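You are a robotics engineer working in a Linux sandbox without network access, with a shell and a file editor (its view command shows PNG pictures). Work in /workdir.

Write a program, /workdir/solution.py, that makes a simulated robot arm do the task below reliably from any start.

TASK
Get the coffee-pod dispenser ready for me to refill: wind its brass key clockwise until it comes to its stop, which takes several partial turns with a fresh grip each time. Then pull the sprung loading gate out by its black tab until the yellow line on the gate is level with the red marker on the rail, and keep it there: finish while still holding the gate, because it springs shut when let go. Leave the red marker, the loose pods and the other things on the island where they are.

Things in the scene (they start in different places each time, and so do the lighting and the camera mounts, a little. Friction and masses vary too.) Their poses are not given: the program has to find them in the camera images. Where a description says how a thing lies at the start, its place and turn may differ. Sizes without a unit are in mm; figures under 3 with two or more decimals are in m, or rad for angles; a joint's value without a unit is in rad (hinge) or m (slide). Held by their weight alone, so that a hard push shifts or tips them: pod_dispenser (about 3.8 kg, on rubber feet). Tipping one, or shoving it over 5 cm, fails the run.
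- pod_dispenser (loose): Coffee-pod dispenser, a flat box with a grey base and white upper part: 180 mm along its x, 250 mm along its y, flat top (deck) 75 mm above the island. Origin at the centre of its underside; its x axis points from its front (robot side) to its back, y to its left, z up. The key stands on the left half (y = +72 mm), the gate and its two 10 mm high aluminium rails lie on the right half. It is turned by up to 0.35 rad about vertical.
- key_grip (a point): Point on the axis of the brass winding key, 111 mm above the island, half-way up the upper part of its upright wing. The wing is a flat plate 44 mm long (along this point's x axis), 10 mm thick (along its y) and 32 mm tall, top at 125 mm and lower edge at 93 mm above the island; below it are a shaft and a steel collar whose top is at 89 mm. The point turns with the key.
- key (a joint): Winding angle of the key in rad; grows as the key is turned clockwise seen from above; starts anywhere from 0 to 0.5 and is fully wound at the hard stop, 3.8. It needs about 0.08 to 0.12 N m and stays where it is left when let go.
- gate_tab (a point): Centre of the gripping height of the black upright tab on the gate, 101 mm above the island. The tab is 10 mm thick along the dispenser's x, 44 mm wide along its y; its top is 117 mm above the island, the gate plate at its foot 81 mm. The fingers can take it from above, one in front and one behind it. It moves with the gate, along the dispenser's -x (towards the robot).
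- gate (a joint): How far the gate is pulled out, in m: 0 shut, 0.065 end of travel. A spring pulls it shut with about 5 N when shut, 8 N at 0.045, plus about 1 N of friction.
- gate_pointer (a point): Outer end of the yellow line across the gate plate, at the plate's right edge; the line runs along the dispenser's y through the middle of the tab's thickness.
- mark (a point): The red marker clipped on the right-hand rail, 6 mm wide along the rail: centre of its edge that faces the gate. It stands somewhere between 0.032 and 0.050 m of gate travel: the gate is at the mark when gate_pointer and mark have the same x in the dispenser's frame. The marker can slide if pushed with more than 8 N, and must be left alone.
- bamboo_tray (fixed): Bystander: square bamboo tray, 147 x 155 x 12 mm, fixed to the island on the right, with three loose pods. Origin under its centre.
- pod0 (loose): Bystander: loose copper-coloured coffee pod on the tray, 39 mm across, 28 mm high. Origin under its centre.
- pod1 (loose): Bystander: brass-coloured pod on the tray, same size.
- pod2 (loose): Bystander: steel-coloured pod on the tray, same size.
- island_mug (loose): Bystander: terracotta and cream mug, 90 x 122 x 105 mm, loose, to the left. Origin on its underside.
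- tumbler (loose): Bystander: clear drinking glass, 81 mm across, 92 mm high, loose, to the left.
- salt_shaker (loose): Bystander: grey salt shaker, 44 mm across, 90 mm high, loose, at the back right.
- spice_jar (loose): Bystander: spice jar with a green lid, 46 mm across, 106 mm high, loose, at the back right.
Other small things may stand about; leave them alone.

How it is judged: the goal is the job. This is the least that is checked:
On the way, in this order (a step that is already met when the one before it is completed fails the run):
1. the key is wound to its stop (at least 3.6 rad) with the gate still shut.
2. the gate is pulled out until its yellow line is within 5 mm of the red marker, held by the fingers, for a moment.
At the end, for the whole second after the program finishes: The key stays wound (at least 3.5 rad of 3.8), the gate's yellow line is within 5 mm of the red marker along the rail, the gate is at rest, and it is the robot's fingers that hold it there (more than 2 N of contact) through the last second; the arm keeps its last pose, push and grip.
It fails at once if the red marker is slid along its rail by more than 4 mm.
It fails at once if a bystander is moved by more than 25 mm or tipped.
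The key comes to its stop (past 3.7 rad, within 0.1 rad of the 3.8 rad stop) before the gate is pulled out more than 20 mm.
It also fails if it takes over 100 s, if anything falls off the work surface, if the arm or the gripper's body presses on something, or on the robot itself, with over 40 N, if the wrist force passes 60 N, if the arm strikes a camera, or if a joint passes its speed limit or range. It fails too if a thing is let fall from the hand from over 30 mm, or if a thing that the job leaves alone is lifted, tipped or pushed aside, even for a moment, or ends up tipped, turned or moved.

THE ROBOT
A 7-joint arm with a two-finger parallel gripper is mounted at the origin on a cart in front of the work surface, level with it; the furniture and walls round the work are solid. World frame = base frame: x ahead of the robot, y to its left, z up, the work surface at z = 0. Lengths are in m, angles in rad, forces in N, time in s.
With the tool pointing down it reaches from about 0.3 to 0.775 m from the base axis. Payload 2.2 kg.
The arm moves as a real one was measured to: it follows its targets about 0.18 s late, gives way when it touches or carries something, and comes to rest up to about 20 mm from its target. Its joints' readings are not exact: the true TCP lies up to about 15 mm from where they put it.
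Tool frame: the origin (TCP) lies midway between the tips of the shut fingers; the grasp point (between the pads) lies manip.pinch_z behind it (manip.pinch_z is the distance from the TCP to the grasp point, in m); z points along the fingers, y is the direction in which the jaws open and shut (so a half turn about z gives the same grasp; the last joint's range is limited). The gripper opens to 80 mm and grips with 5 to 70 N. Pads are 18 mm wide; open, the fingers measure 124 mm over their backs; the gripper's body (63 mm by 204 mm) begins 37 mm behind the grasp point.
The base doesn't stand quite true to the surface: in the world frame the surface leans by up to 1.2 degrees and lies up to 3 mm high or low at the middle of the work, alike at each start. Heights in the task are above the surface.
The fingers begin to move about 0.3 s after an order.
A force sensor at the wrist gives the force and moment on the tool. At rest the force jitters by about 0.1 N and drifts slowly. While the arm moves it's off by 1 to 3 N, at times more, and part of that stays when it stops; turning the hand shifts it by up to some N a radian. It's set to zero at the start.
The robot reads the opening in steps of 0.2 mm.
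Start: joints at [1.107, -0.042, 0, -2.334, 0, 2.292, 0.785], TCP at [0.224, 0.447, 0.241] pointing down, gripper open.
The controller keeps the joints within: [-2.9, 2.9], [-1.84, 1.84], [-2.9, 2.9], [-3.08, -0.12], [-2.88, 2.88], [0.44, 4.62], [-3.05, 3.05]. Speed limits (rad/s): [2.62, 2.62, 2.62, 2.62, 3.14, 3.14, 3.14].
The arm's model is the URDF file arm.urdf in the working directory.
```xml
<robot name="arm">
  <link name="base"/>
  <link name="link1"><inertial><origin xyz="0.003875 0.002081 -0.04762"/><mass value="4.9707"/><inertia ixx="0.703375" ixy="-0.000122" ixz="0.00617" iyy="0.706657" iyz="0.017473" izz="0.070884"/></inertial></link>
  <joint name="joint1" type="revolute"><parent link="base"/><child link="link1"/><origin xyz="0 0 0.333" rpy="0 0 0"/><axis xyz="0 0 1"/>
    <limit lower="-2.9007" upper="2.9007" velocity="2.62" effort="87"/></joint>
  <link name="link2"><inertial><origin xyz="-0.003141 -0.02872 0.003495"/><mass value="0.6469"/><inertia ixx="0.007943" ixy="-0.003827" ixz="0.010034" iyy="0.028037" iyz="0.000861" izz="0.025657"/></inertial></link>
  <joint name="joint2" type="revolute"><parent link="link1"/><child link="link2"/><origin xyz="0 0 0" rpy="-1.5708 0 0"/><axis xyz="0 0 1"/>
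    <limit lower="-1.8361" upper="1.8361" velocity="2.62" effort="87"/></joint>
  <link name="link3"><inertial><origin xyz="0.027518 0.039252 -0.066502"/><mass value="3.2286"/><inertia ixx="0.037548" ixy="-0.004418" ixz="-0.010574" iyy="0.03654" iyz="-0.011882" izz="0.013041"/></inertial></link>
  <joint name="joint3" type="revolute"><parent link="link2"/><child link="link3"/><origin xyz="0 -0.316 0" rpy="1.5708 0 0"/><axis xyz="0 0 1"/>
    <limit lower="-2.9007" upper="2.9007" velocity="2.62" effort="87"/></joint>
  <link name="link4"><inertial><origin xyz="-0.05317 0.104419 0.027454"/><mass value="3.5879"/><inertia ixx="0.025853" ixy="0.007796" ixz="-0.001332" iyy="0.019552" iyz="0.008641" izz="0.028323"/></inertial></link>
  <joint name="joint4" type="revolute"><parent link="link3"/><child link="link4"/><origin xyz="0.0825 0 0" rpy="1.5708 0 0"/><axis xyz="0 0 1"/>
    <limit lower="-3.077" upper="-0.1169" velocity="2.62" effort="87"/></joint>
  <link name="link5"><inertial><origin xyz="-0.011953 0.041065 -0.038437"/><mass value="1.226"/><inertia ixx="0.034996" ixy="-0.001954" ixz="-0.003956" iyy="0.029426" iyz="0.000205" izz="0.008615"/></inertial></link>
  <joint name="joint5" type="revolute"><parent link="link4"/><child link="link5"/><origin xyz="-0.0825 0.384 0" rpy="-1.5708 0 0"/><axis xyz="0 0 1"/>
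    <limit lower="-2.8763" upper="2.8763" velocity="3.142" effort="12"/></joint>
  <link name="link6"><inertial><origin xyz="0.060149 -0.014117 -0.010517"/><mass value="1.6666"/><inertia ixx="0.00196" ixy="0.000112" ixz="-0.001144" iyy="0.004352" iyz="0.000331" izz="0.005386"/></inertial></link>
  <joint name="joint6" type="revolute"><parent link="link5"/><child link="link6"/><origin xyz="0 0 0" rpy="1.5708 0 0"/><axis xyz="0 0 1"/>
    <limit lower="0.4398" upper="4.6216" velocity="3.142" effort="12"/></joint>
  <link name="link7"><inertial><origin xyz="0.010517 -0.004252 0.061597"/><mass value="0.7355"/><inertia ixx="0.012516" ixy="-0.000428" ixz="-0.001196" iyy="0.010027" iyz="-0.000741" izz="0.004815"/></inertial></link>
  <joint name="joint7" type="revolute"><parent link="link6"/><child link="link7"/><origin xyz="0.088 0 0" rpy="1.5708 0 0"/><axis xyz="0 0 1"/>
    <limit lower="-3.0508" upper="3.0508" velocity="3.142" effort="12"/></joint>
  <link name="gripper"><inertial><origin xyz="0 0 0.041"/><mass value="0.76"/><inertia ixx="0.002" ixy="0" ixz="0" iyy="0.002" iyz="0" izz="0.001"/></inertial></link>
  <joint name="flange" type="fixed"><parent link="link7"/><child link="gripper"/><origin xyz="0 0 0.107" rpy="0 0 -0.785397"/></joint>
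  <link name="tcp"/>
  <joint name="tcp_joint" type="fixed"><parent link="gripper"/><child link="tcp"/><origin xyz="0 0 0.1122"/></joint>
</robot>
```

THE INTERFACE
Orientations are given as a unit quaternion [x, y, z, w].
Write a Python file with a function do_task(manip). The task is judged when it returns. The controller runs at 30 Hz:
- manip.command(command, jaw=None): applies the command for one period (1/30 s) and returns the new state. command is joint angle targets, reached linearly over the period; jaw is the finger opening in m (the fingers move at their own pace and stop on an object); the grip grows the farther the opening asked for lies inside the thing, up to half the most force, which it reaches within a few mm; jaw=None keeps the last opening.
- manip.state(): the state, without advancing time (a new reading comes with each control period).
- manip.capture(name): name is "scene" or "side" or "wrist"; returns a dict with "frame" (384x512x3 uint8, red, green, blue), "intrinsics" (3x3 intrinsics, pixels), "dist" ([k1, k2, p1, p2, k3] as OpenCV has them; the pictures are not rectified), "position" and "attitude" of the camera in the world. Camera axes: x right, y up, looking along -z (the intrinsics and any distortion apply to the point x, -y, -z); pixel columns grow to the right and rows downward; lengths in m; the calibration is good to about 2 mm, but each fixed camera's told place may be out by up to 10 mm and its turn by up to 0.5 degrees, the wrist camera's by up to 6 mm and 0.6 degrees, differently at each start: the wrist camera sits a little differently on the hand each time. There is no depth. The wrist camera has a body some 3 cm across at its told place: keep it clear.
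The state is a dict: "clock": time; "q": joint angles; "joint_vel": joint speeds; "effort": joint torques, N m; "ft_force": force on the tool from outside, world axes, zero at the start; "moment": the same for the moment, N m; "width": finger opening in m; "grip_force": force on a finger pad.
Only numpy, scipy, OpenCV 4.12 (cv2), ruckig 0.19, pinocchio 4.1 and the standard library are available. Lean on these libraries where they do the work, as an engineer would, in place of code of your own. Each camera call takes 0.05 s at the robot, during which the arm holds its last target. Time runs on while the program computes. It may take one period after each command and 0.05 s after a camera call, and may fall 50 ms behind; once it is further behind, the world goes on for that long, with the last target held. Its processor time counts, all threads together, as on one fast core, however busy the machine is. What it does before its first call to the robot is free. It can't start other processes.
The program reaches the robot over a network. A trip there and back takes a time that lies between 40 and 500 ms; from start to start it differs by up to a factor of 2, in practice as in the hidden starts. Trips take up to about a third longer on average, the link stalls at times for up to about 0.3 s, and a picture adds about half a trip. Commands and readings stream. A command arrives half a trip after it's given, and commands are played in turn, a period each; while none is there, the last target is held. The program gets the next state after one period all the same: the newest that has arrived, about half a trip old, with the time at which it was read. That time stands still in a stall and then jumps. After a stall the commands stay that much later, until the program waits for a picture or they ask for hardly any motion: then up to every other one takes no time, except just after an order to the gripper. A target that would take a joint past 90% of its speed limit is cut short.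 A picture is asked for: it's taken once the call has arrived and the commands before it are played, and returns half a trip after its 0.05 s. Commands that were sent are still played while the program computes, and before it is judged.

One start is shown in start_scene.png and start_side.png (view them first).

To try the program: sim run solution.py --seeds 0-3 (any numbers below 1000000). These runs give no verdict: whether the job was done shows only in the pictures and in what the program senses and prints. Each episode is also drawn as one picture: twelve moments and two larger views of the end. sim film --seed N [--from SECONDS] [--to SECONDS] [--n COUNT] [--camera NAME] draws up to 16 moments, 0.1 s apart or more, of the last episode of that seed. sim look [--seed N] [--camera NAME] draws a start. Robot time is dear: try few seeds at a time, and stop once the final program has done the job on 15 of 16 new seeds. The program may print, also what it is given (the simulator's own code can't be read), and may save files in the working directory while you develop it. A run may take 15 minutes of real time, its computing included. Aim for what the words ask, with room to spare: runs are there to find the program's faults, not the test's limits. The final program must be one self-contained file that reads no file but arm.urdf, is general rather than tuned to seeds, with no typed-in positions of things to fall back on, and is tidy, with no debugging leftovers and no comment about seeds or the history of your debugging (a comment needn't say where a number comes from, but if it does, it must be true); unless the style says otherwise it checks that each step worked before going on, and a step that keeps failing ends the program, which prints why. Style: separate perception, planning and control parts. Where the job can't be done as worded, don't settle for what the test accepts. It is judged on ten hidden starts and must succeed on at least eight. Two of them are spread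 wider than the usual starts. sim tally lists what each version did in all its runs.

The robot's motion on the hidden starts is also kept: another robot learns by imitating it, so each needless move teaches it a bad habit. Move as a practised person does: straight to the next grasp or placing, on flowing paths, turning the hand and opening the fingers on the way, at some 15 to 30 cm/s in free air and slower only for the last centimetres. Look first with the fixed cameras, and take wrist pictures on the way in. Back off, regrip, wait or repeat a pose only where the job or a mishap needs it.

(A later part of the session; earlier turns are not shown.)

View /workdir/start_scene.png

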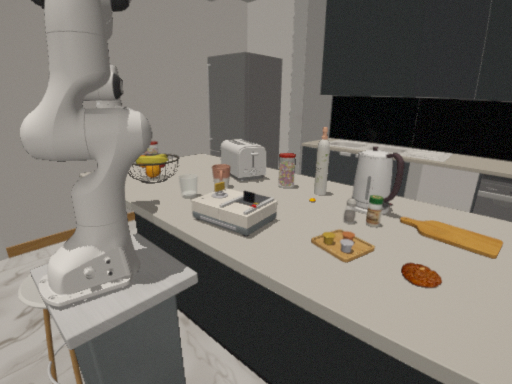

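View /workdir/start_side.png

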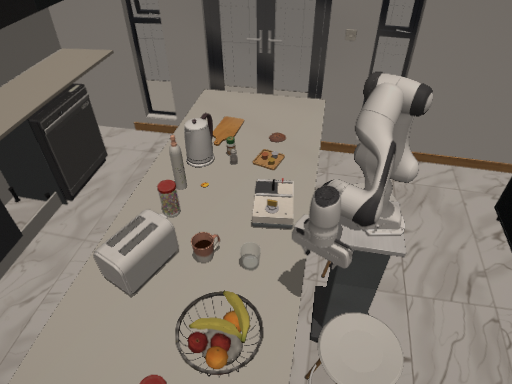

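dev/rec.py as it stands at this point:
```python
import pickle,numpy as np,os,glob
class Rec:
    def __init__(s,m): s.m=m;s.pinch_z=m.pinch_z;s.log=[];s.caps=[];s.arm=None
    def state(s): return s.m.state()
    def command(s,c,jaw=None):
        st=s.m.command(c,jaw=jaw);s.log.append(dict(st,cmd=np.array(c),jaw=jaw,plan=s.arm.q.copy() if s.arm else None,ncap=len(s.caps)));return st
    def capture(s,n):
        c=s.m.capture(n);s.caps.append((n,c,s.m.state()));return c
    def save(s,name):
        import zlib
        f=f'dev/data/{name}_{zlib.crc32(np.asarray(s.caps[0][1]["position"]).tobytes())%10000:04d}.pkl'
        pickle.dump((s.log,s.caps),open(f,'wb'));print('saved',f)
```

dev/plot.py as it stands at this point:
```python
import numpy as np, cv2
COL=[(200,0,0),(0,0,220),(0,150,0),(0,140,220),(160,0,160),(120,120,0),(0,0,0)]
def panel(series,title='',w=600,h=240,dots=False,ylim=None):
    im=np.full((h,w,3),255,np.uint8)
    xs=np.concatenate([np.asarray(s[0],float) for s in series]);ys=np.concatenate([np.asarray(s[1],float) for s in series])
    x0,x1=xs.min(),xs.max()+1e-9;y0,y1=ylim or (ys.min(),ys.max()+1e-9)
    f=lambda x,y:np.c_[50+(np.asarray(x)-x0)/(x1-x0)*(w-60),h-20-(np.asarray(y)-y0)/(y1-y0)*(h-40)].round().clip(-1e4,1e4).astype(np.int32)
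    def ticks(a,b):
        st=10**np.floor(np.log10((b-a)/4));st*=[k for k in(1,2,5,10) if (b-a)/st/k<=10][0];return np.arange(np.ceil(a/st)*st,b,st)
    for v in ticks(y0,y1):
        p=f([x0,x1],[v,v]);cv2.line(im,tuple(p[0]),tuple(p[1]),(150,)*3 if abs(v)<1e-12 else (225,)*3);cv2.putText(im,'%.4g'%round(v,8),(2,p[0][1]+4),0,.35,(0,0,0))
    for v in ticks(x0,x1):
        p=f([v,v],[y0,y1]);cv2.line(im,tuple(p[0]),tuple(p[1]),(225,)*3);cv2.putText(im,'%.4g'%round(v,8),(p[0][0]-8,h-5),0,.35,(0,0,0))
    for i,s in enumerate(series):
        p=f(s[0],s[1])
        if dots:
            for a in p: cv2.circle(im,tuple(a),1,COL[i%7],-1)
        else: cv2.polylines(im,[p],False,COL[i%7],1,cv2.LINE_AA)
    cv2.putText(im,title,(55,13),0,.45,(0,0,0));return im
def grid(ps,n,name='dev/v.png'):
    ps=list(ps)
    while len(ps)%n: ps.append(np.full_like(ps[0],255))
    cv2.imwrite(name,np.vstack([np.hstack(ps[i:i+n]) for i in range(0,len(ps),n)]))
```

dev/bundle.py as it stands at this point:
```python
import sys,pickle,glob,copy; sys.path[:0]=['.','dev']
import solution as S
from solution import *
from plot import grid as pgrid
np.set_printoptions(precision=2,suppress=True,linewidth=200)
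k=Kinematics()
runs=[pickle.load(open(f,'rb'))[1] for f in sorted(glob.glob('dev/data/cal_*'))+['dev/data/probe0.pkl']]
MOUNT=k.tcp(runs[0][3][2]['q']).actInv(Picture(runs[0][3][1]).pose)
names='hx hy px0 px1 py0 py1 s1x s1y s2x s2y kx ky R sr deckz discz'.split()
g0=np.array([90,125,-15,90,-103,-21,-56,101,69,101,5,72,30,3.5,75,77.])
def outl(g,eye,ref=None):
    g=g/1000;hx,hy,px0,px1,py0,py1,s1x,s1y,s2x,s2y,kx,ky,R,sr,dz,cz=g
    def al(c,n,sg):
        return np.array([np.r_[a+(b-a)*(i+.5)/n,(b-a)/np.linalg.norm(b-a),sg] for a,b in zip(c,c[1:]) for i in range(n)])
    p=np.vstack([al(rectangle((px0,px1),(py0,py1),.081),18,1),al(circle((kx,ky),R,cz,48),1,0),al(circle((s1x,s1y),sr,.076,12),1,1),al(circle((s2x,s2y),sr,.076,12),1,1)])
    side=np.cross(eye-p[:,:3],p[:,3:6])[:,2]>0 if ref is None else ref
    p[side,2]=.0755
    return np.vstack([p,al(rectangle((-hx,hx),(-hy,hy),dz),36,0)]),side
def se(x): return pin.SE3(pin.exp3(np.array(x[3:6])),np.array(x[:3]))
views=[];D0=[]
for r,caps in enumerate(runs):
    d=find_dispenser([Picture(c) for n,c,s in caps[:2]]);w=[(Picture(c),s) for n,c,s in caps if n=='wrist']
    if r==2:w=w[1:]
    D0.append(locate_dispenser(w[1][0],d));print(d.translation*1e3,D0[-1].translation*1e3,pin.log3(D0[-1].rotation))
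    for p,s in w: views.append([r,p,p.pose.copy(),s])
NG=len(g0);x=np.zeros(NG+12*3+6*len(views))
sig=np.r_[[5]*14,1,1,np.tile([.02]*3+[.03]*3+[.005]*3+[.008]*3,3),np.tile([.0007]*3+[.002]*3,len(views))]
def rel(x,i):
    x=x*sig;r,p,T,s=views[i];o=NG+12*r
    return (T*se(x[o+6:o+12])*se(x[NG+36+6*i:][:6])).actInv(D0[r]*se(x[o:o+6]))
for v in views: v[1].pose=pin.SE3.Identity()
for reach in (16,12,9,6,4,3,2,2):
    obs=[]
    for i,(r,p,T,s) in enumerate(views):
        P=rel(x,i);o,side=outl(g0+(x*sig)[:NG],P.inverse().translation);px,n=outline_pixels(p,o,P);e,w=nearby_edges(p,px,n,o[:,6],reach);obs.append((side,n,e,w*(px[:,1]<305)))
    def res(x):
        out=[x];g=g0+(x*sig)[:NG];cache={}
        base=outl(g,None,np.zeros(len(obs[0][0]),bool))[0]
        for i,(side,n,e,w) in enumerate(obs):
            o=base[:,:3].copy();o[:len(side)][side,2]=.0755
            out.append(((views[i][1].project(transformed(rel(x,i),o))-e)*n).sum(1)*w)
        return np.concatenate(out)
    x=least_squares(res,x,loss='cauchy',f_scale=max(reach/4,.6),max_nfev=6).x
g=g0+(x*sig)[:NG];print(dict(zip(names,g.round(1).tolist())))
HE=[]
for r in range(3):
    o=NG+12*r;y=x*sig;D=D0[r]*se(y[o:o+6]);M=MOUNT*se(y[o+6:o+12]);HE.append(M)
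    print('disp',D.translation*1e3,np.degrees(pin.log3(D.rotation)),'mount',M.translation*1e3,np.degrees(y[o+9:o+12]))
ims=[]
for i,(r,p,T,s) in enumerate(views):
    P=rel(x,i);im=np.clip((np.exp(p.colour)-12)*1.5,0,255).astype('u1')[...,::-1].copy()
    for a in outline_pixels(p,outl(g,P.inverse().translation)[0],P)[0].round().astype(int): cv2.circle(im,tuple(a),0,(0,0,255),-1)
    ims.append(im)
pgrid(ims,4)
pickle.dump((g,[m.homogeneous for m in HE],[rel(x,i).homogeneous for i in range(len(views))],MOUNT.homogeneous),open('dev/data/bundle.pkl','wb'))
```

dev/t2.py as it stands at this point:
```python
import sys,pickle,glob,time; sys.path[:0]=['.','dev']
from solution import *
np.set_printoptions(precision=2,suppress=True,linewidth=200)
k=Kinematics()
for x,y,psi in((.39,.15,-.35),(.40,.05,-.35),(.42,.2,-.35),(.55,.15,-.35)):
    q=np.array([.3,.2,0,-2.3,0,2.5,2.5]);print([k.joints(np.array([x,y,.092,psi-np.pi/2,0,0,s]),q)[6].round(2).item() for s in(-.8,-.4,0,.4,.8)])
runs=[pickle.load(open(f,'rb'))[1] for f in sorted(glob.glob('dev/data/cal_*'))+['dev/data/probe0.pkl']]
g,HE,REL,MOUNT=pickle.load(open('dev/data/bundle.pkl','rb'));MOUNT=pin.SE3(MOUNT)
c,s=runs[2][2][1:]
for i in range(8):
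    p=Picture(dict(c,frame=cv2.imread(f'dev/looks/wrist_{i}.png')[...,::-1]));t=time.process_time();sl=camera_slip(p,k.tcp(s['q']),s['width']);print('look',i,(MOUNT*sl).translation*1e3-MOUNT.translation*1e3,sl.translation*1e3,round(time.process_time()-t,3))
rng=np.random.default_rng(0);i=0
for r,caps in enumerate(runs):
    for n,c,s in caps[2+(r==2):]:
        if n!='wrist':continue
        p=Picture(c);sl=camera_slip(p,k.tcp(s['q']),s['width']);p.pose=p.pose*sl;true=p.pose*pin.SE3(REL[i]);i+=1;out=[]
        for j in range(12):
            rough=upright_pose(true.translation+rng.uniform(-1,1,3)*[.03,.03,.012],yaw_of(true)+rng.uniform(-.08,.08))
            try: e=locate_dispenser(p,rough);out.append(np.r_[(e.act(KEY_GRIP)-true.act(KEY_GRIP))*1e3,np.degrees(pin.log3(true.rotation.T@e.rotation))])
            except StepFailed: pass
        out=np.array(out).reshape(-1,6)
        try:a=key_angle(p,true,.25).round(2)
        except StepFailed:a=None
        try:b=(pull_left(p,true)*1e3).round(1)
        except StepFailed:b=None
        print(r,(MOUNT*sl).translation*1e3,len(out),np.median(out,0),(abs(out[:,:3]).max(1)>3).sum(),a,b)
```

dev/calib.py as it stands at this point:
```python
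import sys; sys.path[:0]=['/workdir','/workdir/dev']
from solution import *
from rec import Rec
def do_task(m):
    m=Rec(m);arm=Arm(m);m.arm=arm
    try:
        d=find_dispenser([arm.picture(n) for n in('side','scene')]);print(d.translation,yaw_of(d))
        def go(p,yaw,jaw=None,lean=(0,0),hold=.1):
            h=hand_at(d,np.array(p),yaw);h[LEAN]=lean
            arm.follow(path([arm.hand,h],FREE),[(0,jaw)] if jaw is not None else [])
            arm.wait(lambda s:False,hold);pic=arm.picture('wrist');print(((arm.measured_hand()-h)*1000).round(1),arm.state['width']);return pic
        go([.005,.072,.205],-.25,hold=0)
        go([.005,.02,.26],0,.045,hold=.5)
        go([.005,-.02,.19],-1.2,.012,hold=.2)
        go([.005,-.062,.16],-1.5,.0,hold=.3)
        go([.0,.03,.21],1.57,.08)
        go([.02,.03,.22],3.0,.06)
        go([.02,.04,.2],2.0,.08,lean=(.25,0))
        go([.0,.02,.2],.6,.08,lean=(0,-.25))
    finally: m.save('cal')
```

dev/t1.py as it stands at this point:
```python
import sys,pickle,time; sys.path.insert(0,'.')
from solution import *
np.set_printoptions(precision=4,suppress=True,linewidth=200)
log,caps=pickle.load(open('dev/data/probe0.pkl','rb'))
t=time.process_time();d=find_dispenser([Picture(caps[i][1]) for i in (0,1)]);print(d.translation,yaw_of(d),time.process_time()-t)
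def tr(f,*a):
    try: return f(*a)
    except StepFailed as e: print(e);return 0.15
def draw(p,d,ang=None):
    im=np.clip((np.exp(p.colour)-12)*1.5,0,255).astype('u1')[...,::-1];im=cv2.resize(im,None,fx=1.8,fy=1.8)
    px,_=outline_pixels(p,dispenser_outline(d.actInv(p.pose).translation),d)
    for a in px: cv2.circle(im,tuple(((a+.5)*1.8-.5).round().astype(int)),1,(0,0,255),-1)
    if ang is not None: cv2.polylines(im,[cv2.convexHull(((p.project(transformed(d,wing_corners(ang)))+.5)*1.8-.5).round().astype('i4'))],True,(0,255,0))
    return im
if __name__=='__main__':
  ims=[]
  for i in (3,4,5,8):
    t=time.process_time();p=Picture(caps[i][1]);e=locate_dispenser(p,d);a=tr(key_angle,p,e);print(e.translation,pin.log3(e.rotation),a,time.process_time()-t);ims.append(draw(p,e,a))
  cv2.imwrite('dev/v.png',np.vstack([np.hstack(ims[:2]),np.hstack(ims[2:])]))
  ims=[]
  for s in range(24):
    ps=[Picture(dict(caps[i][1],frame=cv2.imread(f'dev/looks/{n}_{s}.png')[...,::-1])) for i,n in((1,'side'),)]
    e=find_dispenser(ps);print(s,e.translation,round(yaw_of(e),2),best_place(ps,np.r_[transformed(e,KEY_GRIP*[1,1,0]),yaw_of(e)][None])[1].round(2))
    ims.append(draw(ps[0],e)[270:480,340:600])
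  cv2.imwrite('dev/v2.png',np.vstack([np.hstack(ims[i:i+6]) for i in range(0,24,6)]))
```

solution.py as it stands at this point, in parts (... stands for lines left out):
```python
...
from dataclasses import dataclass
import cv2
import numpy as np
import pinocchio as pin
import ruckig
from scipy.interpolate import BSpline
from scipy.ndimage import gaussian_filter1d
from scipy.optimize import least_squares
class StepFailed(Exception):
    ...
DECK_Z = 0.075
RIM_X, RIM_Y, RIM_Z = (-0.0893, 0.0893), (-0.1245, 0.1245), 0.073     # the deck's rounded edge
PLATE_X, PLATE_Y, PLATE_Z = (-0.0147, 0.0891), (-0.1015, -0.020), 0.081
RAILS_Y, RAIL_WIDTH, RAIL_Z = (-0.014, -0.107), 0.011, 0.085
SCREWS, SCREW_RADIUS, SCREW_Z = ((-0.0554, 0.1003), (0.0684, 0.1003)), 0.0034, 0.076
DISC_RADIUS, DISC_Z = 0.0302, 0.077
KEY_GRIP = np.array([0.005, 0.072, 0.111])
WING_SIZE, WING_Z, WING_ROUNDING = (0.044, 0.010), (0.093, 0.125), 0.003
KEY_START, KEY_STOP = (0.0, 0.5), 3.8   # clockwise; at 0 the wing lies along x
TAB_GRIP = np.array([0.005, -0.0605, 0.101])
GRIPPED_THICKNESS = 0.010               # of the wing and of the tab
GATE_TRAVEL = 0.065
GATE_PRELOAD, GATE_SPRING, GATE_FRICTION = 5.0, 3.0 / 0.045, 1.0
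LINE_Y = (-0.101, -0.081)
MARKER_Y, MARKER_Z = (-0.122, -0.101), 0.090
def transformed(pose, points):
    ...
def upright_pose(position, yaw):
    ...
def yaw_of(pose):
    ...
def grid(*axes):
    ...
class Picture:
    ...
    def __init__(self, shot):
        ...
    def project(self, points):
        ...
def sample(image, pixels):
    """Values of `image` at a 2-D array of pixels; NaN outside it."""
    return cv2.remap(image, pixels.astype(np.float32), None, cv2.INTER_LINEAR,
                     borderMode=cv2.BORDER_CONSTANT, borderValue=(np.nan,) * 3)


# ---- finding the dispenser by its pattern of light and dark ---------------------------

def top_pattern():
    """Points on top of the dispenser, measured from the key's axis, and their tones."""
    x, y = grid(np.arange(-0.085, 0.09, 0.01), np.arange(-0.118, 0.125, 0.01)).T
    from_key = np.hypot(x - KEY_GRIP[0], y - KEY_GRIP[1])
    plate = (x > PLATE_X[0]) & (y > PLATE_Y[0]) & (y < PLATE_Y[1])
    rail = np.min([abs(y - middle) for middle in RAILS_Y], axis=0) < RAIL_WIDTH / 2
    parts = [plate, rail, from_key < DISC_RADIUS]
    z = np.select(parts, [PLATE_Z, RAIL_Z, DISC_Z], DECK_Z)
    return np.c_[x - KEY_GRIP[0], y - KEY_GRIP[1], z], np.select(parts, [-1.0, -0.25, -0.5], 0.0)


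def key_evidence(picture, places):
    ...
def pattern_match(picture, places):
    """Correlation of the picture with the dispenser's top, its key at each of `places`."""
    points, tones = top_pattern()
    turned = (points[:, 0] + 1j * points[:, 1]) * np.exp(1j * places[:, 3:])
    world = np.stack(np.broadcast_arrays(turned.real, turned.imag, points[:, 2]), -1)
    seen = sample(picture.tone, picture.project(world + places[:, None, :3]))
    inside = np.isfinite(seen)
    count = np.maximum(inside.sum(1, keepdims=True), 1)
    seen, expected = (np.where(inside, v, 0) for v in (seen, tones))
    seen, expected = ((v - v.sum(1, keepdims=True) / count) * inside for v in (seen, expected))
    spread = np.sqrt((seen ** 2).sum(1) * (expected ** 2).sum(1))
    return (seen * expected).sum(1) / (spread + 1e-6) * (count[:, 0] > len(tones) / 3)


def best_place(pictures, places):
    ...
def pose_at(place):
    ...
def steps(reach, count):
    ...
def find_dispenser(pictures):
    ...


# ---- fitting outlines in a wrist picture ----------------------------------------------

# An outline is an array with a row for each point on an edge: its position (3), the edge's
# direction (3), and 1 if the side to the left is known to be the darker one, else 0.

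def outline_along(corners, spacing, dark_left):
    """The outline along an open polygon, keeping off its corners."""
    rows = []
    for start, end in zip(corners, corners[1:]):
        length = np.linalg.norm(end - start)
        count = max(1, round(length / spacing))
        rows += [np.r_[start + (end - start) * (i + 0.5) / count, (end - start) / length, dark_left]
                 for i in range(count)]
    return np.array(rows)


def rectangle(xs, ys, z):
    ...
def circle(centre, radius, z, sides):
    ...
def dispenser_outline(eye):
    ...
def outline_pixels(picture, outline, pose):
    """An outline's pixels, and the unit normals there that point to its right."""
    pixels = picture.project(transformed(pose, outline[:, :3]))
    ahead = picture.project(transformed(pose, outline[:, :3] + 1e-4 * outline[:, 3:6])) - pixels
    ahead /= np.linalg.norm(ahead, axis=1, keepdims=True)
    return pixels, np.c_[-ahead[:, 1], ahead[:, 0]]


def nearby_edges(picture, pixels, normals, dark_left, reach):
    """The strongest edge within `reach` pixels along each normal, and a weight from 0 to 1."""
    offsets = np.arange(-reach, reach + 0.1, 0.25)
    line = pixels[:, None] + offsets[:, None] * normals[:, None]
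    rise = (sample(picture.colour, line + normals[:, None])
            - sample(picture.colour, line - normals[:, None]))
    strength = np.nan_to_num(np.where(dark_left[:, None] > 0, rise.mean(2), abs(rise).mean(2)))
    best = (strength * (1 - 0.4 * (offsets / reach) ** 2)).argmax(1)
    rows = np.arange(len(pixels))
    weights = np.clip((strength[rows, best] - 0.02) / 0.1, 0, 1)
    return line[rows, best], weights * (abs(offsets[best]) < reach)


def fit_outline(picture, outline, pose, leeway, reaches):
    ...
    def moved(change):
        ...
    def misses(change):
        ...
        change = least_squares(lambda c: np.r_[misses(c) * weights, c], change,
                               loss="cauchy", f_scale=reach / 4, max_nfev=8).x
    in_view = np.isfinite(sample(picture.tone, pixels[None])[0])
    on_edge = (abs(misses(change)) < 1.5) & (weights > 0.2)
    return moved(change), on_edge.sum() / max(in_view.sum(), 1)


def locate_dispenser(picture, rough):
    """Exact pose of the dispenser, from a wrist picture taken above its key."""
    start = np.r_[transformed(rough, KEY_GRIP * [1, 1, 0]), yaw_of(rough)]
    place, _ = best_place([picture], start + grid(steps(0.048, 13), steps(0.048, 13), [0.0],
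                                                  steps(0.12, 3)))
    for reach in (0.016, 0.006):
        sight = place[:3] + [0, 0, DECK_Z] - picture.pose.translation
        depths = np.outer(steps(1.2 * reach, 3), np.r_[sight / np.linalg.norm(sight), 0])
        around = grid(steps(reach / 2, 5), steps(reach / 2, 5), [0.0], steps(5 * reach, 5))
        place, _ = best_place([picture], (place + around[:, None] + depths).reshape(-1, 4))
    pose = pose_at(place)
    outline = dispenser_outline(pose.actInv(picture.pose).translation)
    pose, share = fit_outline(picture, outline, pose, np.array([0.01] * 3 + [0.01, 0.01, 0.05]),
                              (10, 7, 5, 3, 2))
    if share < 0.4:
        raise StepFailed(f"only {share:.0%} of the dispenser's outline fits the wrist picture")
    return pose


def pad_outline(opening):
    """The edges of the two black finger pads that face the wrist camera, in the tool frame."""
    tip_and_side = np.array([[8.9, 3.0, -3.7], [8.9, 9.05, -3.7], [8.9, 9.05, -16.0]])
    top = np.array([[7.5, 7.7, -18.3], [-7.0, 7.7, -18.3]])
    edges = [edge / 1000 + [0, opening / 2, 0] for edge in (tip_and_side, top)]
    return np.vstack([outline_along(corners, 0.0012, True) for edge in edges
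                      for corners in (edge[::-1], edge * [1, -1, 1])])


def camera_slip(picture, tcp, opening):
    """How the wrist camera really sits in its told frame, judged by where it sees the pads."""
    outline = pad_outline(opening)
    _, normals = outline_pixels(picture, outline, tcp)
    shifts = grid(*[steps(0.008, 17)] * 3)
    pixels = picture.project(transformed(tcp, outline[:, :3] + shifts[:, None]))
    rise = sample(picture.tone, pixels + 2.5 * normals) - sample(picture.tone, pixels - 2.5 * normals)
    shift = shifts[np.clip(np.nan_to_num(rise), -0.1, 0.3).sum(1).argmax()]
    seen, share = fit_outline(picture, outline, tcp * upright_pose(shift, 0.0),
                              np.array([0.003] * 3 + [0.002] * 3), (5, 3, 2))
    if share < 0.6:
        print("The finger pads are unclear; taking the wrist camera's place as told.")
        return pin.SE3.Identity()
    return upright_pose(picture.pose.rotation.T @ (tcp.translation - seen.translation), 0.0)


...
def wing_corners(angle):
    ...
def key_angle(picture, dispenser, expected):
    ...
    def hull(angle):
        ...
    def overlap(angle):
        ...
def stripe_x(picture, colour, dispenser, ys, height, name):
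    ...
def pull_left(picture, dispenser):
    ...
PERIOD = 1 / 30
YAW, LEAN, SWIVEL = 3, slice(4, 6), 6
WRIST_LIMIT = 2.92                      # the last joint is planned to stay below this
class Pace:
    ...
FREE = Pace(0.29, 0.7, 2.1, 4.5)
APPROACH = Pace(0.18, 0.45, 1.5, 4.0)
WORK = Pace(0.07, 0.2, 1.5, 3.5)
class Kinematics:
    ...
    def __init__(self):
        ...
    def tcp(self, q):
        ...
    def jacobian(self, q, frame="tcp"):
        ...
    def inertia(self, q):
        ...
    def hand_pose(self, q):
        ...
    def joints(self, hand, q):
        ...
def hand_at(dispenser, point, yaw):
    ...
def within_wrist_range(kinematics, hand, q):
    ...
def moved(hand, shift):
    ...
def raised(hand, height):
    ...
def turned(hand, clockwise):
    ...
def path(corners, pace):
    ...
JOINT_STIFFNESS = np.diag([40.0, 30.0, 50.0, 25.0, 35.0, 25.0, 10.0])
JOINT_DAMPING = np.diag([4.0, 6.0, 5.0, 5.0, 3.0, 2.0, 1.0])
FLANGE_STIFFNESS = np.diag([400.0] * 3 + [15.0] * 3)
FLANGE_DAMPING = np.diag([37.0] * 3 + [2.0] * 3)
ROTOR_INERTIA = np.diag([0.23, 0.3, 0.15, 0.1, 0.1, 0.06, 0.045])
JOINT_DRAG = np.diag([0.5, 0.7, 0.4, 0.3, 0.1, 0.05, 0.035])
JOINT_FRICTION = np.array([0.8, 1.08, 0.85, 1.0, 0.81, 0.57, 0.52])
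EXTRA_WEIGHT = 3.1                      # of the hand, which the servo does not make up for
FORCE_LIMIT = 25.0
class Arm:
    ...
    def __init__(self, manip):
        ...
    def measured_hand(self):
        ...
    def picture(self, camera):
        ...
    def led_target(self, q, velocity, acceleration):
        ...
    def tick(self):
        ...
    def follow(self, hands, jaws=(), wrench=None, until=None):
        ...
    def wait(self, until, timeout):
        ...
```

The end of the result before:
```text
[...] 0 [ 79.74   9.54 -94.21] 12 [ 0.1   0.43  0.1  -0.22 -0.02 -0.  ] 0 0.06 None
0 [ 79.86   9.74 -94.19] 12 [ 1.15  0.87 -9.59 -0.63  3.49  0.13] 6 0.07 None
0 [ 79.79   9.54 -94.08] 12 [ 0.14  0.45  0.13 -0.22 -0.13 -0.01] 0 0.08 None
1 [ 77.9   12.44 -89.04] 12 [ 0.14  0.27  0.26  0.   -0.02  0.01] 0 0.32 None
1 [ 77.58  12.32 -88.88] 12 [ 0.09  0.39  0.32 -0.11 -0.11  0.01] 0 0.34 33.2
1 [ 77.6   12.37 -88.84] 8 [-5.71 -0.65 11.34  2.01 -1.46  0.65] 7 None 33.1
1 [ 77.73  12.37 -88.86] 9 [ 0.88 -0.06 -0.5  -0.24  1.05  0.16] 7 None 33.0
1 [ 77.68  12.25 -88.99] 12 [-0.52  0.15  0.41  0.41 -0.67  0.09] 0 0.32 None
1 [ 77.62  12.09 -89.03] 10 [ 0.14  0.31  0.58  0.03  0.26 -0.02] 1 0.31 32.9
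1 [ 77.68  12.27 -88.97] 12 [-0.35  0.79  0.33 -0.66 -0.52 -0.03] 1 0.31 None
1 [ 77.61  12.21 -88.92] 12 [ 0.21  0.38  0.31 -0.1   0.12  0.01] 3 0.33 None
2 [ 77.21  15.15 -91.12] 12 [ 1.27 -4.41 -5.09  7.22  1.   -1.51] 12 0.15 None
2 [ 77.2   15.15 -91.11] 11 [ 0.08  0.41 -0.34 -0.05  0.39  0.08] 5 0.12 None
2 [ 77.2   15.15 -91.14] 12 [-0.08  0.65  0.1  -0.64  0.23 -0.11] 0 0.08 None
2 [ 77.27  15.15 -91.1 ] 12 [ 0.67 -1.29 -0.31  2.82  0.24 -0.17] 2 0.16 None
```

```bash
cd /workdir; cat > dev/sub.py <<'E'
def sub(f,*pairs):
    s=open(f).read()
    for a,b in pairs:
        assert s.count(a)==1,(f,a,s.count(a));s=s.replace(a,b)
    open(f,'w').write(s)
def between(f,a,b,new):
    s=open(f).read();i=s.index(a);j=s.index(b,i) if b else len(s);open(f,'w').write(s[:i]+new+s[j:])
E
python3 - <<'E'
import sys;sys.path.insert(0,'dev')
from sub import *
between('dev/p2_perc.py','def locate_dispenser','def pad_outline','''def edge_match(picture, outline, places):
    """How much contrast lies across the dispenser's outline, its key at each of `places`."""
    _, normals = outline_pixels(picture, outline, pose_at(places.mean(0)))
    pixels = picture.project(placed(outline[:, :3] - KEY_GRIP * [1, 1, 0], places))
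    rise = contrast(picture, pixels, 2.5 * normals, outline[:, 6])
    return np.clip(rise, 0, 0.15).sum(1)


def around(place, eye, shift, depth, turn):
    """Places about `place`: shifted sideways, moved along the line of sight, and turned."""
    sight = place[:3] + [0, 0, DECK_Z] - eye
    depths = np.outer(depth, np.r_[sight / np.linalg.norm(sight), 0])
    return (place + grid(shift, shift, [0.0], turn)[:, None] + depths).reshape(-1, 4)


def locate_dispenser(picture, rough):
    """Exact pose of the dispenser, from a wrist picture taken above its key."""
    eye = picture.pose.translation
    outline = dispenser_outline(rough.actInv(eye))
    place = np.r_[rough.act(KEY_GRIP * [1, 1, 0]), yaw_of(rough)]
    place, _ = best_place([picture], around(place, eye, steps(0.05, 15), [0.0], steps(0.1, 3)))
    places = around(place, eye, steps(0.01, 9), steps(0.025, 7), steps(0.1, 9))
    scores = edge_match(picture, outline[::3], places)
    fits = []
    for _ in range(3):
        place = places[scores.argmax()]
        pose, _ = fit_outline(picture, outline, pose_at(place), LEVEL_LEEWAY, (6, 4))
        fits.append(fit_outline(picture, outline, pose, LEANING_LEEWAY, (4, 3, 2)))
        if fits[-1][1] > 0.8:
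            break
        scores[(abs(places - place) < [0.006, 0.006, 0.01, 0.03]).all(1)] = 0
    pose, share = max(fits, key=lambda fit: fit[1])
    if share < 0.55:
        raise StepFailed(f"only {share:.0%} of the dispenser's outline fits the wrist picture")
    return pose


''')
sub('dev/p2_perc.py',
("""    turned = (points[:, 0] + 1j * points[:, 1]) * np.exp(1j * places[:, 3:])
    world = np.stack(np.broadcast_arrays(turned.real, turned.imag, points[:, 2]), -1)
    seen = sample(picture.tone, picture.project(world + places[:, None, :3]))
""","""    seen = sample(picture.tone, picture.project(placed(points, places)))
"""),
("def top_pattern():",'''def placed(points, places):
    """Points measured from the key's axis, in the world, for each of `places`."""
    flat = (points[:, 0] + 1j * points[:, 1]) * np.exp(1j * places[:, 3:])
    return np.stack(np.broadcast_arrays(flat.real, flat.imag, points[:, 2]), -1) + places[:, None, :3]


def top_pattern():'''),
("""    rise = (sample(picture.colour, line + normals[:, None])
            - sample(picture.colour, line - normals[:, None]))
    strength = np.nan_to_num(np.where(dark_left[:, None] > 0, rise.mean(2), abs(rise).mean(2)))
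""","""    strength = contrast(picture, line, normals[:, None], dark_left[:, None])
"""),
("def nearby_edges(",'''def contrast(picture, pixels, across, dark_left):
    """The step in colour from `across` left of each pixel to `across` right of it."""
    rise = sample(picture.colour, pixels + across) - sample(picture.colour, pixels - across)
    mean = np.full(3, 1 / 3, np.float32)
    return np.nan_to_num(np.where(dark_left > 0, rise @ mean, abs(rise) @ mean))


def nearby_edges('''),
("""    rise = sample(picture.tone, pixels + 2.5 * normals) - sample(picture.tone, pixels - 2.5 * normals)
    shift = shifts[np.clip(np.nan_to_num(rise), -0.1, 0.3).sum(1).argmax()]
""","""    rise = contrast(picture, pixels, 2.5 * normals, outline[:, 6])
    shift = shifts[np.clip(rise, -0.1, 0.3).sum(1).argmax()]
"""),
("def outline_along(","LEVEL_LEEWAY = np.array([0.01, 0.01, 0.01, 0.002, 0.002, 0.05])\nLEANING_LEEWAY = np.array([0.01, 0.01, 0.01, 0.006, 0.006, 0.05])\n\n\ndef outline_along("),
)
s=open('dev/t2.py').read()
s=s.replace("rng=np","import solution as S\nfo=S.fit_outline;sh=[]\ndef fo2(*a):\n    r=fo(*a);sh.append(r[1]);return r\nS.fit_outline=fo2\nrng=np").replace("try: e=locate_dispenser(p,rough);","sh.clear();t=time.process_time()\n            try: e=locate_dispenser(p,rough);t=time.process_time()-t;").replace("rough)","rough)").replace("true.rotation.T@e.rotation))]","true.rotation.T@e.rotation)),max(sh[1::2]),t]").replace("reshape(-1,6)","reshape(-1,8)").replace(".sum(),a,b",".sum(),out[abs(out[:,:3]).max(1)>3,6],a,b")
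open('dev/t2.py','w').write(s)
E
cat dev/p1_head.py dev/p2_perc.py dev/p3_plan.py dev/p4_ctrl.py > solution.py; OMP_NUM_THREADS=1 OPENBLAS_NUM_THREADS=1 python3 dev/t2.py 2>&1 | tail -20
```

```text
0 [ 79.87   9.73 -94.14] 12 [ 0.2   0.39  0.14 -0.21 -0.07 -0.01  0.99  0.09] 0 [] 0.09 None
0 [ 79.87   9.93 -94.08] 12 [ 0.28  0.31  0.14 -0.18  0.02  0.01  0.98  0.08] 0 [] 0.11 48.7
0 [ 80.04  10.01 -94.21] 12 [-0.34  0.26 -0.34 -0.29 -0.36  0.07  0.84  0.14] 2 [0.56 0.57] None 49.3
0 [ 79.98   9.97 -94.09] 12 [ 1.65  2.41 -0.41 -0.36 -0.3  -0.51  0.81  0.1 ] 3 [0.62 0.59 0.56] None 49.8
0 [ 79.81   9.69 -94.08] 12 [ 0.08 -0.69 -0.11  1.61  0.33 -0.08  0.79  0.14] 0 [] 0.06 None
0 [ 79.74   9.54 -94.21] 12 [ 0.1   0.43  0.12 -0.21 -0.   -0.    0.92  0.08] 0 [] 0.06 None
0 [ 79.86   9.74 -94.19] 12 [ 0.08  0.72  0.13 -0.55 -0.16 -0.04  0.96  0.09] 0 [] 0.07 None
0 [ 79.79   9.54 -94.08] 12 [ 0.16  0.41  0.15 -0.19 -0.11 -0.01  0.91  0.09] 0 [] 0.08 None
1 [ 77.9   12.44 -89.04] 12 [ 0.14  0.27  0.27 -0.01 -0.01  0.02  0.98  0.09] 0 [] 0.32 None
1 [ 77.58  12.32 -88.88] 12 [ 0.08  0.41  0.34 -0.14 -0.13  0.01  0.96  0.09] 0 [] 0.34 33.2
1 [ 77.6   12.37 -88.84] 7 [-0.09  0.    0.17 -0.11 -0.03  0.06  0.81  0.14] 1 [0.57] None 33.1
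1 [ 77.73  12.37 -88.86] 12 [-0.42 -0.04 -0.53 -0.26 -0.59  0.02  0.87  0.1 ] 2 [0.63 0.75] None 33.0
1 [ 77.68  12.25 -88.99] 12 [-0.33 -0.87 -0.13  1.65 -0.22 -0.19  0.76  0.14] 0 [] 0.32 None
1 [ 77.62  12.09 -89.03] 12 [ 0.14  0.27  0.58  0.05  0.27 -0.02  0.84  0.09] 0 [] 0.31 32.9
1 [ 77.68  12.27 -88.97] 12 [-0.51  0.67  0.32 -0.5  -0.64 -0.09  0.97  0.09] 0 [] 0.31 None
1 [ 77.61  12.21 -88.92] 12 [ 0.22  0.36  0.34 -0.08  0.13  0.01  0.82  0.09] 0 [] 0.33 None
2 [ 77.21  15.15 -91.12] 12 [-0.34  0.42  0.13 -0.2  -0.23  0.03  0.99  0.09] 0 [] 0.15 None
2 [ 77.2   15.15 -91.11] 12 [ 0.12  0.38 -0.26 -0.02  0.43  0.07  0.99  0.09] 0 [] 0.12 None
2 [ 77.2   15.15 -91.14] 12 [-0.09  0.65  0.11 -0.64  0.23 -0.11  0.94  0.09] 0 [] 0.08 None
2 [ 77.27  15.15 -91.1 ] 12 [-0.44  0.28 -0.17  0.06 -0.33  0.08  0.74  0.13] 0 [] 0.16 None
```

```bash
cd /workdir; python3 - <<'E'
import sys;sys.path.insert(0,'dev')
from sub import *
sub('dev/p2_perc.py',("fits[-1][1] > 0.8","fits[-1][1] > 0.85"),("share < 0.55","share < 0.7"))
E
cat > dev/p5_job.py <<'E'
# ======================================================================================
# The job
# ======================================================================================

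ATTEMPTS = 3
LOOK_HEIGHT = 0.205                     # of the TCP for the picture above the key
OPEN, CLEAR_OF_WING, AJAR, SHUT = 0.080, 0.066, 0.046, 0.0
WINDING_TORQUE, STOP_TORQUE = 0.1, 0.33
STOP_PRESS = 0.03                       # how far the hand is sent beyond the key's stop
GATE_TOLERANCE = 0.0015


def gripping(state):
    return abs(state["width"] - GRIPPED_THICKNESS) < 0.003 and state["grip_force"] > 15


def released(state):
    return state["width"] > GRIPPED_THICKNESS + 0.003 and state["grip_force"] < 2


def at_rest(state):
    return abs(np.asarray(state["joint_vel"])).max() < 0.015


class Job:
    """The steps of the job, and what they have learnt so far."""

    def __init__(self, manip):
        self.arm = Arm(manip)
        self.pinch = np.array([0.0, 0.0, manip.pinch_z])
        self.dispenser = None           # its pose, as the arm's joint readings have it
        self.slip = None                # of the wrist camera
        self.angle = np.mean(KEY_START)
        self.half_turns = 0             # by which the hand has gone back round the key

    def run(self):
        self.dispenser = find_dispenser([self.arm.picture("side"), self.arm.picture("scene")])
        self.take_key()
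        self.wind_key()
        self.pull_gate(self.take_tab())

    def wrist_picture(self):
        picture = self.arm.picture("wrist")
        if self.slip is None:
            state = self.arm.state
            self.slip = camera_slip(picture, self.arm.kinematics.tcp(state["q"]), state["width"])
        picture.pose = picture.pose * self.slip
        return picture

    def let_go(self, opening):
        self.arm.jaw = opening
        if not self.arm.wait(released, 2.5):
            raise StepFailed("the fingers do not open")

    # ---- the key ----------------------------------------------------------------------

    def key_hand(self, angle):
        return hand_at(self.dispenser, KEY_GRIP - self.pinch, self.half_turns * np.pi - angle)

    def angle_in_hand(self):
        return self.key_hand(0.0)[YAW] - self.arm.measured_hand()[YAW]

    def take_key(self):
        """Look down on the key from above it, then come down and grip it."""
        arm = self.arm
        for attempt in range(ATTEMPTS):
            above = self.key_hand(self.angle)
            above[2] = LOOK_HEIGHT + 0.035 * attempt
            arm.follow(path([arm.hand, above], FREE), jaws=[(0, OPEN)])
            try:
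                picture = self.wrist_picture()
                dispenser = locate_dispenser(picture, self.dispenser)
                self.angle = key_angle(picture, dispenser, self.angle)
            except StepFailed as why:
                print(f"Looking again: {why}.")
                continue
            self.dispenser = dispenser
            grip = self.key_hand(self.angle)
            arm.follow(path([arm.hand, raised(grip, 0.06), grip], APPROACH), jaws=[(-0.85, SHUT)])
            if arm.wait(gripping, 2.0):
                return
            print(f"Missed the key: the fingers are {arm.state['width'] * 1000:.0f} mm apart.")
            self.let_go(OPEN)
        raise StepFailed(f"no grip on the key in {ATTEMPTS} tries")

    def turn_key(self, angle, jaws=()):
        """Turn the gripped key to a winding angle, about the axis the fingers have settled on."""
        goal = np.r_[self.arm.measured_hand()[:2], self.key_hand(angle)[2:]]
        self.arm.follow(path([self.arm.hand, goal], WORK), jaws,
                        wrench=lambda hand: np.array([0, 0, 0, 0, 0, -WINDING_TORQUE]))
        self.angle = angle

    def regrip_key(self):
        """Go half a turn back round the wing with open fingers, and grip it afresh."""
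        arm = self.arm
        self.let_go(CLEAR_OF_WING)
        self.half_turns += 1
        arm.follow(path([arm.hand, turned(arm.hand, -np.pi)], FREE), jaws=[(-0.75, SHUT)])
        if not arm.wait(gripping, 2.0):
            print("Missed the key on the fresh grip.")
            self.let_go(OPEN)
            self.take_key()

    def wind_key(self):
        """Wind in partial turns, each as far as the wrist allows, until the stop is felt."""
        arm = self.arm
        halfway = (self.angle + KEY_STOP) / 2
        self.turn_key(min(halfway, self.angle + WRIST_LIMIT - arm.q[6]), [(-0.25, CLEAR_OF_WING)])
        self.regrip_key()

        unloaded = arm.state["moment"][2]

        def stopped(state):
            return state["moment"][2] - unloaded > STOP_TORQUE

        for press in range(1, 6):
            self.turn_key(KEY_STOP + press * STOP_PRESS)
            if arm.wait(stopped, 0.9):
                break
        else:
            raise StepFailed(f"no stop is felt, with the key at {self.angle_in_hand():.2f} rad")
        reached = self.angle_in_hand()
        if reached < KEY_STOP - 0.08:
            raise StepFailed(f"the key is stuck at {reached:.2f} rad, short of its stop")
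        print(f"The key is at its stop, felt at {reached:.2f} rad.")

    # ---- the gate ---------------------------------------------------------------------

    def outwards(self):
        return -self.dispenser.rotation[:, 0]

    def take_tab(self):
        """Hop over to the tab and grip it; returns how far the gate has to come out."""
        arm = self.arm
        grip = hand_at(self.dispenser, TAB_GRIP - self.pinch, -np.pi / 2)
        pulled = within_wrist_range(arm.kinematics, moved(grip, 0.05 * self.outwards()), arm.q)
        grip[SWIVEL] = pulled[SWIVEL]
        for attempt in range(ATTEMPTS):
            self.let_go(AJAR)
            arm.follow(path([arm.hand, raised(arm.hand, 0.07), raised(grip, 0.08), grip], APPROACH),
                       jaws=[(-0.5, SHUT)])
            picture = self.wrist_picture()
            if arm.wait(gripping, 2.0):
                return pull_left(picture, self.dispenser)
            print(f"Missed the tab: the fingers are {arm.state['width'] * 1000:.0f} mm apart.")
        raise StepFailed(f"no grip on the tab in {ATTEMPTS} tries")

    def pull_gate(self, left):
        """Pull the gate `left` farther out, look, and trim until it is level with the marker."""
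        arm, outwards = self.arm, self.outwards()
        shut = start = arm.measured_hand()
        for _ in range(6):
            friction = GATE_FRICTION * np.sign(left)

            def pull(hand):
                travel = max((hand - shut)[:3] @ outwards, 0.0)
                return np.r_[(GATE_PRELOAD + GATE_SPRING * travel + friction) * outwards, 0, 0, 0]

            arm.follow(path([arm.hand, moved(start, left * outwards)], WORK), wrench=pull)
            arm.wait(lambda state: False, 0.15)
            left = pull_left(self.wrist_picture(), self.dispenser)
            if not gripping(arm.state):
                raise StepFailed("the tab has slipped from the fingers")
            print(left, at_rest(arm.state))
            if abs(left) < GATE_TOLERANCE:
                print(f"Holding the gate, its line {abs(left) * 1000:.1f} mm from the marker.")
                return
            start = arm.hand
        raise StepFailed(f"the gate's line stays {abs(left) * 1000:.1f} mm from the marker")


def do_task(manip):
    try:
        Job(manip).run()
    except StepFailed as why:
        print(f"Stopped: {why}.")
E
cat > dev/build.sh <<'E'
cd /workdir; cat dev/p1_head.py dev/p2_perc.py dev/p3_plan.py dev/p4_ctrl.py dev/p5_job.py > solution.py
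E
sh dev/build.sh
cat > dev/logged.py <<'E'
import sys; sys.path[:0]=['/workdir','/workdir/dev']
import solution as S
from rec import Rec
def do_task(m):
    m=Rec(m);job=S.Job(m);m.arm=job.arm
    try:
        job.run()
    except S.StepFailed as e: print('STOPPED',e)
    finally:
        job.arm.wait(lambda s:False,1.2);p=job.wrist_picture()
        try: print('after: left %.1f mm'%(1e3*S.pull_left(p,job.dispenser)))
        except S.StepFailed: pass
        print(job.dispenser.translation.round(3),S.pin.log3(job.dispenser.rotation).round(3),(job.slip.translation*1e3).round(1))
        m.log[0]['disp']=job.dispenser.homogeneous;m.log[0]['slip']=job.slip.homogeneous;m.save('run')
E
cat > dev/show.py <<'E'
import sys,pickle,glob,os; sys.path[:0]=['.','dev']
from solution import *
from plot import panel,grid as pg
f=sys.argv[1] if len(sys.argv)>1 else max(glob.glob('dev/data/run_*'),key=os.path.getmtime)
log,caps=pickle.load(open(f,'rb'));g=lambda n:np.array([s[n] for s in log]);k=Kinematics()
D=pin.SE3(log[0]['disp']);t=g('clock');H=np.array([k.hand_pose(q) for q in g('q')]);P=np.array([k.hand_pose(q) for q in g('plan')])
X=transformed(D.inverse(),H[:,:3])*1e3;XP=transformed(D.inverse(),P[:,:3])*1e3
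m=t>t[np.argmax(X[:,2]<190)];W=dict(w=950,h=230);ang=yaw_of(D)-H[:,3]
ok=np.r_[True,np.diff(t)>1e-6];sp=np.array([np.linalg.norm(k.jacobian(q)[:3]@v) for q,v in zip(g('q'),g('joint_vel'))])
pg([panel([(t[m],X[m,0]-5),(t[m],X[m,1]-72),(t[m],X[m,2]-102.2)],'xyz from key',ylim=(-8,8),**W),panel([(t[m],X[m,0]-5),(t[m],X[m,1]+60.5),(t[m],X[m,2]-92.2)],'xyz from tab',ylim=(-55,60),**W),
panel([(t,ang),(t,g('q')[:,6])],'angle,q7',**W),panel([(t,g('width')*1e3),(t,g('grip_force'))],'width,grip',**W),
panel([(t,g('moment')[:,2]),(t,g('effort')[:,6])],'Mz,tau7',**W),panel([(t,(g('ft_force')@D.rotation)[:,j]) for j in range(3)],'F',**W),
panel([(t,sp)],'speed',**W),panel([(t,g('joint_vel')[:,j]) for j in range(7)],'vel',**W)],2)
pg([c['frame'][...,::-1] for n,c,s in caps if n=='wrist'],3,'dev/v2.png')
E
sim run dev/logged.py --seeds 1; python3 dev/show.py
```

View /workdir/dev/v.png

View /workdir/dev/v2.png

```text
seed 1: ran (22.37 s, 0.29 s of it while the program computed)
  peaks (forces smoothed over 0.04 s; joint_speed as a share of its limit): {'wrist_N': 12.63, 'joint_speed': 0.65}
  printed:
    The key is at its stop, felt at 3.82 rad.
    -0.00031535518163067905 True
    Holding the gate, its line 0.3 mm from the marker.
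    after: left -0.4 mm
    [ 0.573 -0.022  0.006] [-0.029 -0.009  0.319] [ 4.4 -2.9  0.9]
    saved dev/data/run_4375.pkl
seed 1 drawn, picture: /workdir/pics/film_4_1.png
1 run
```

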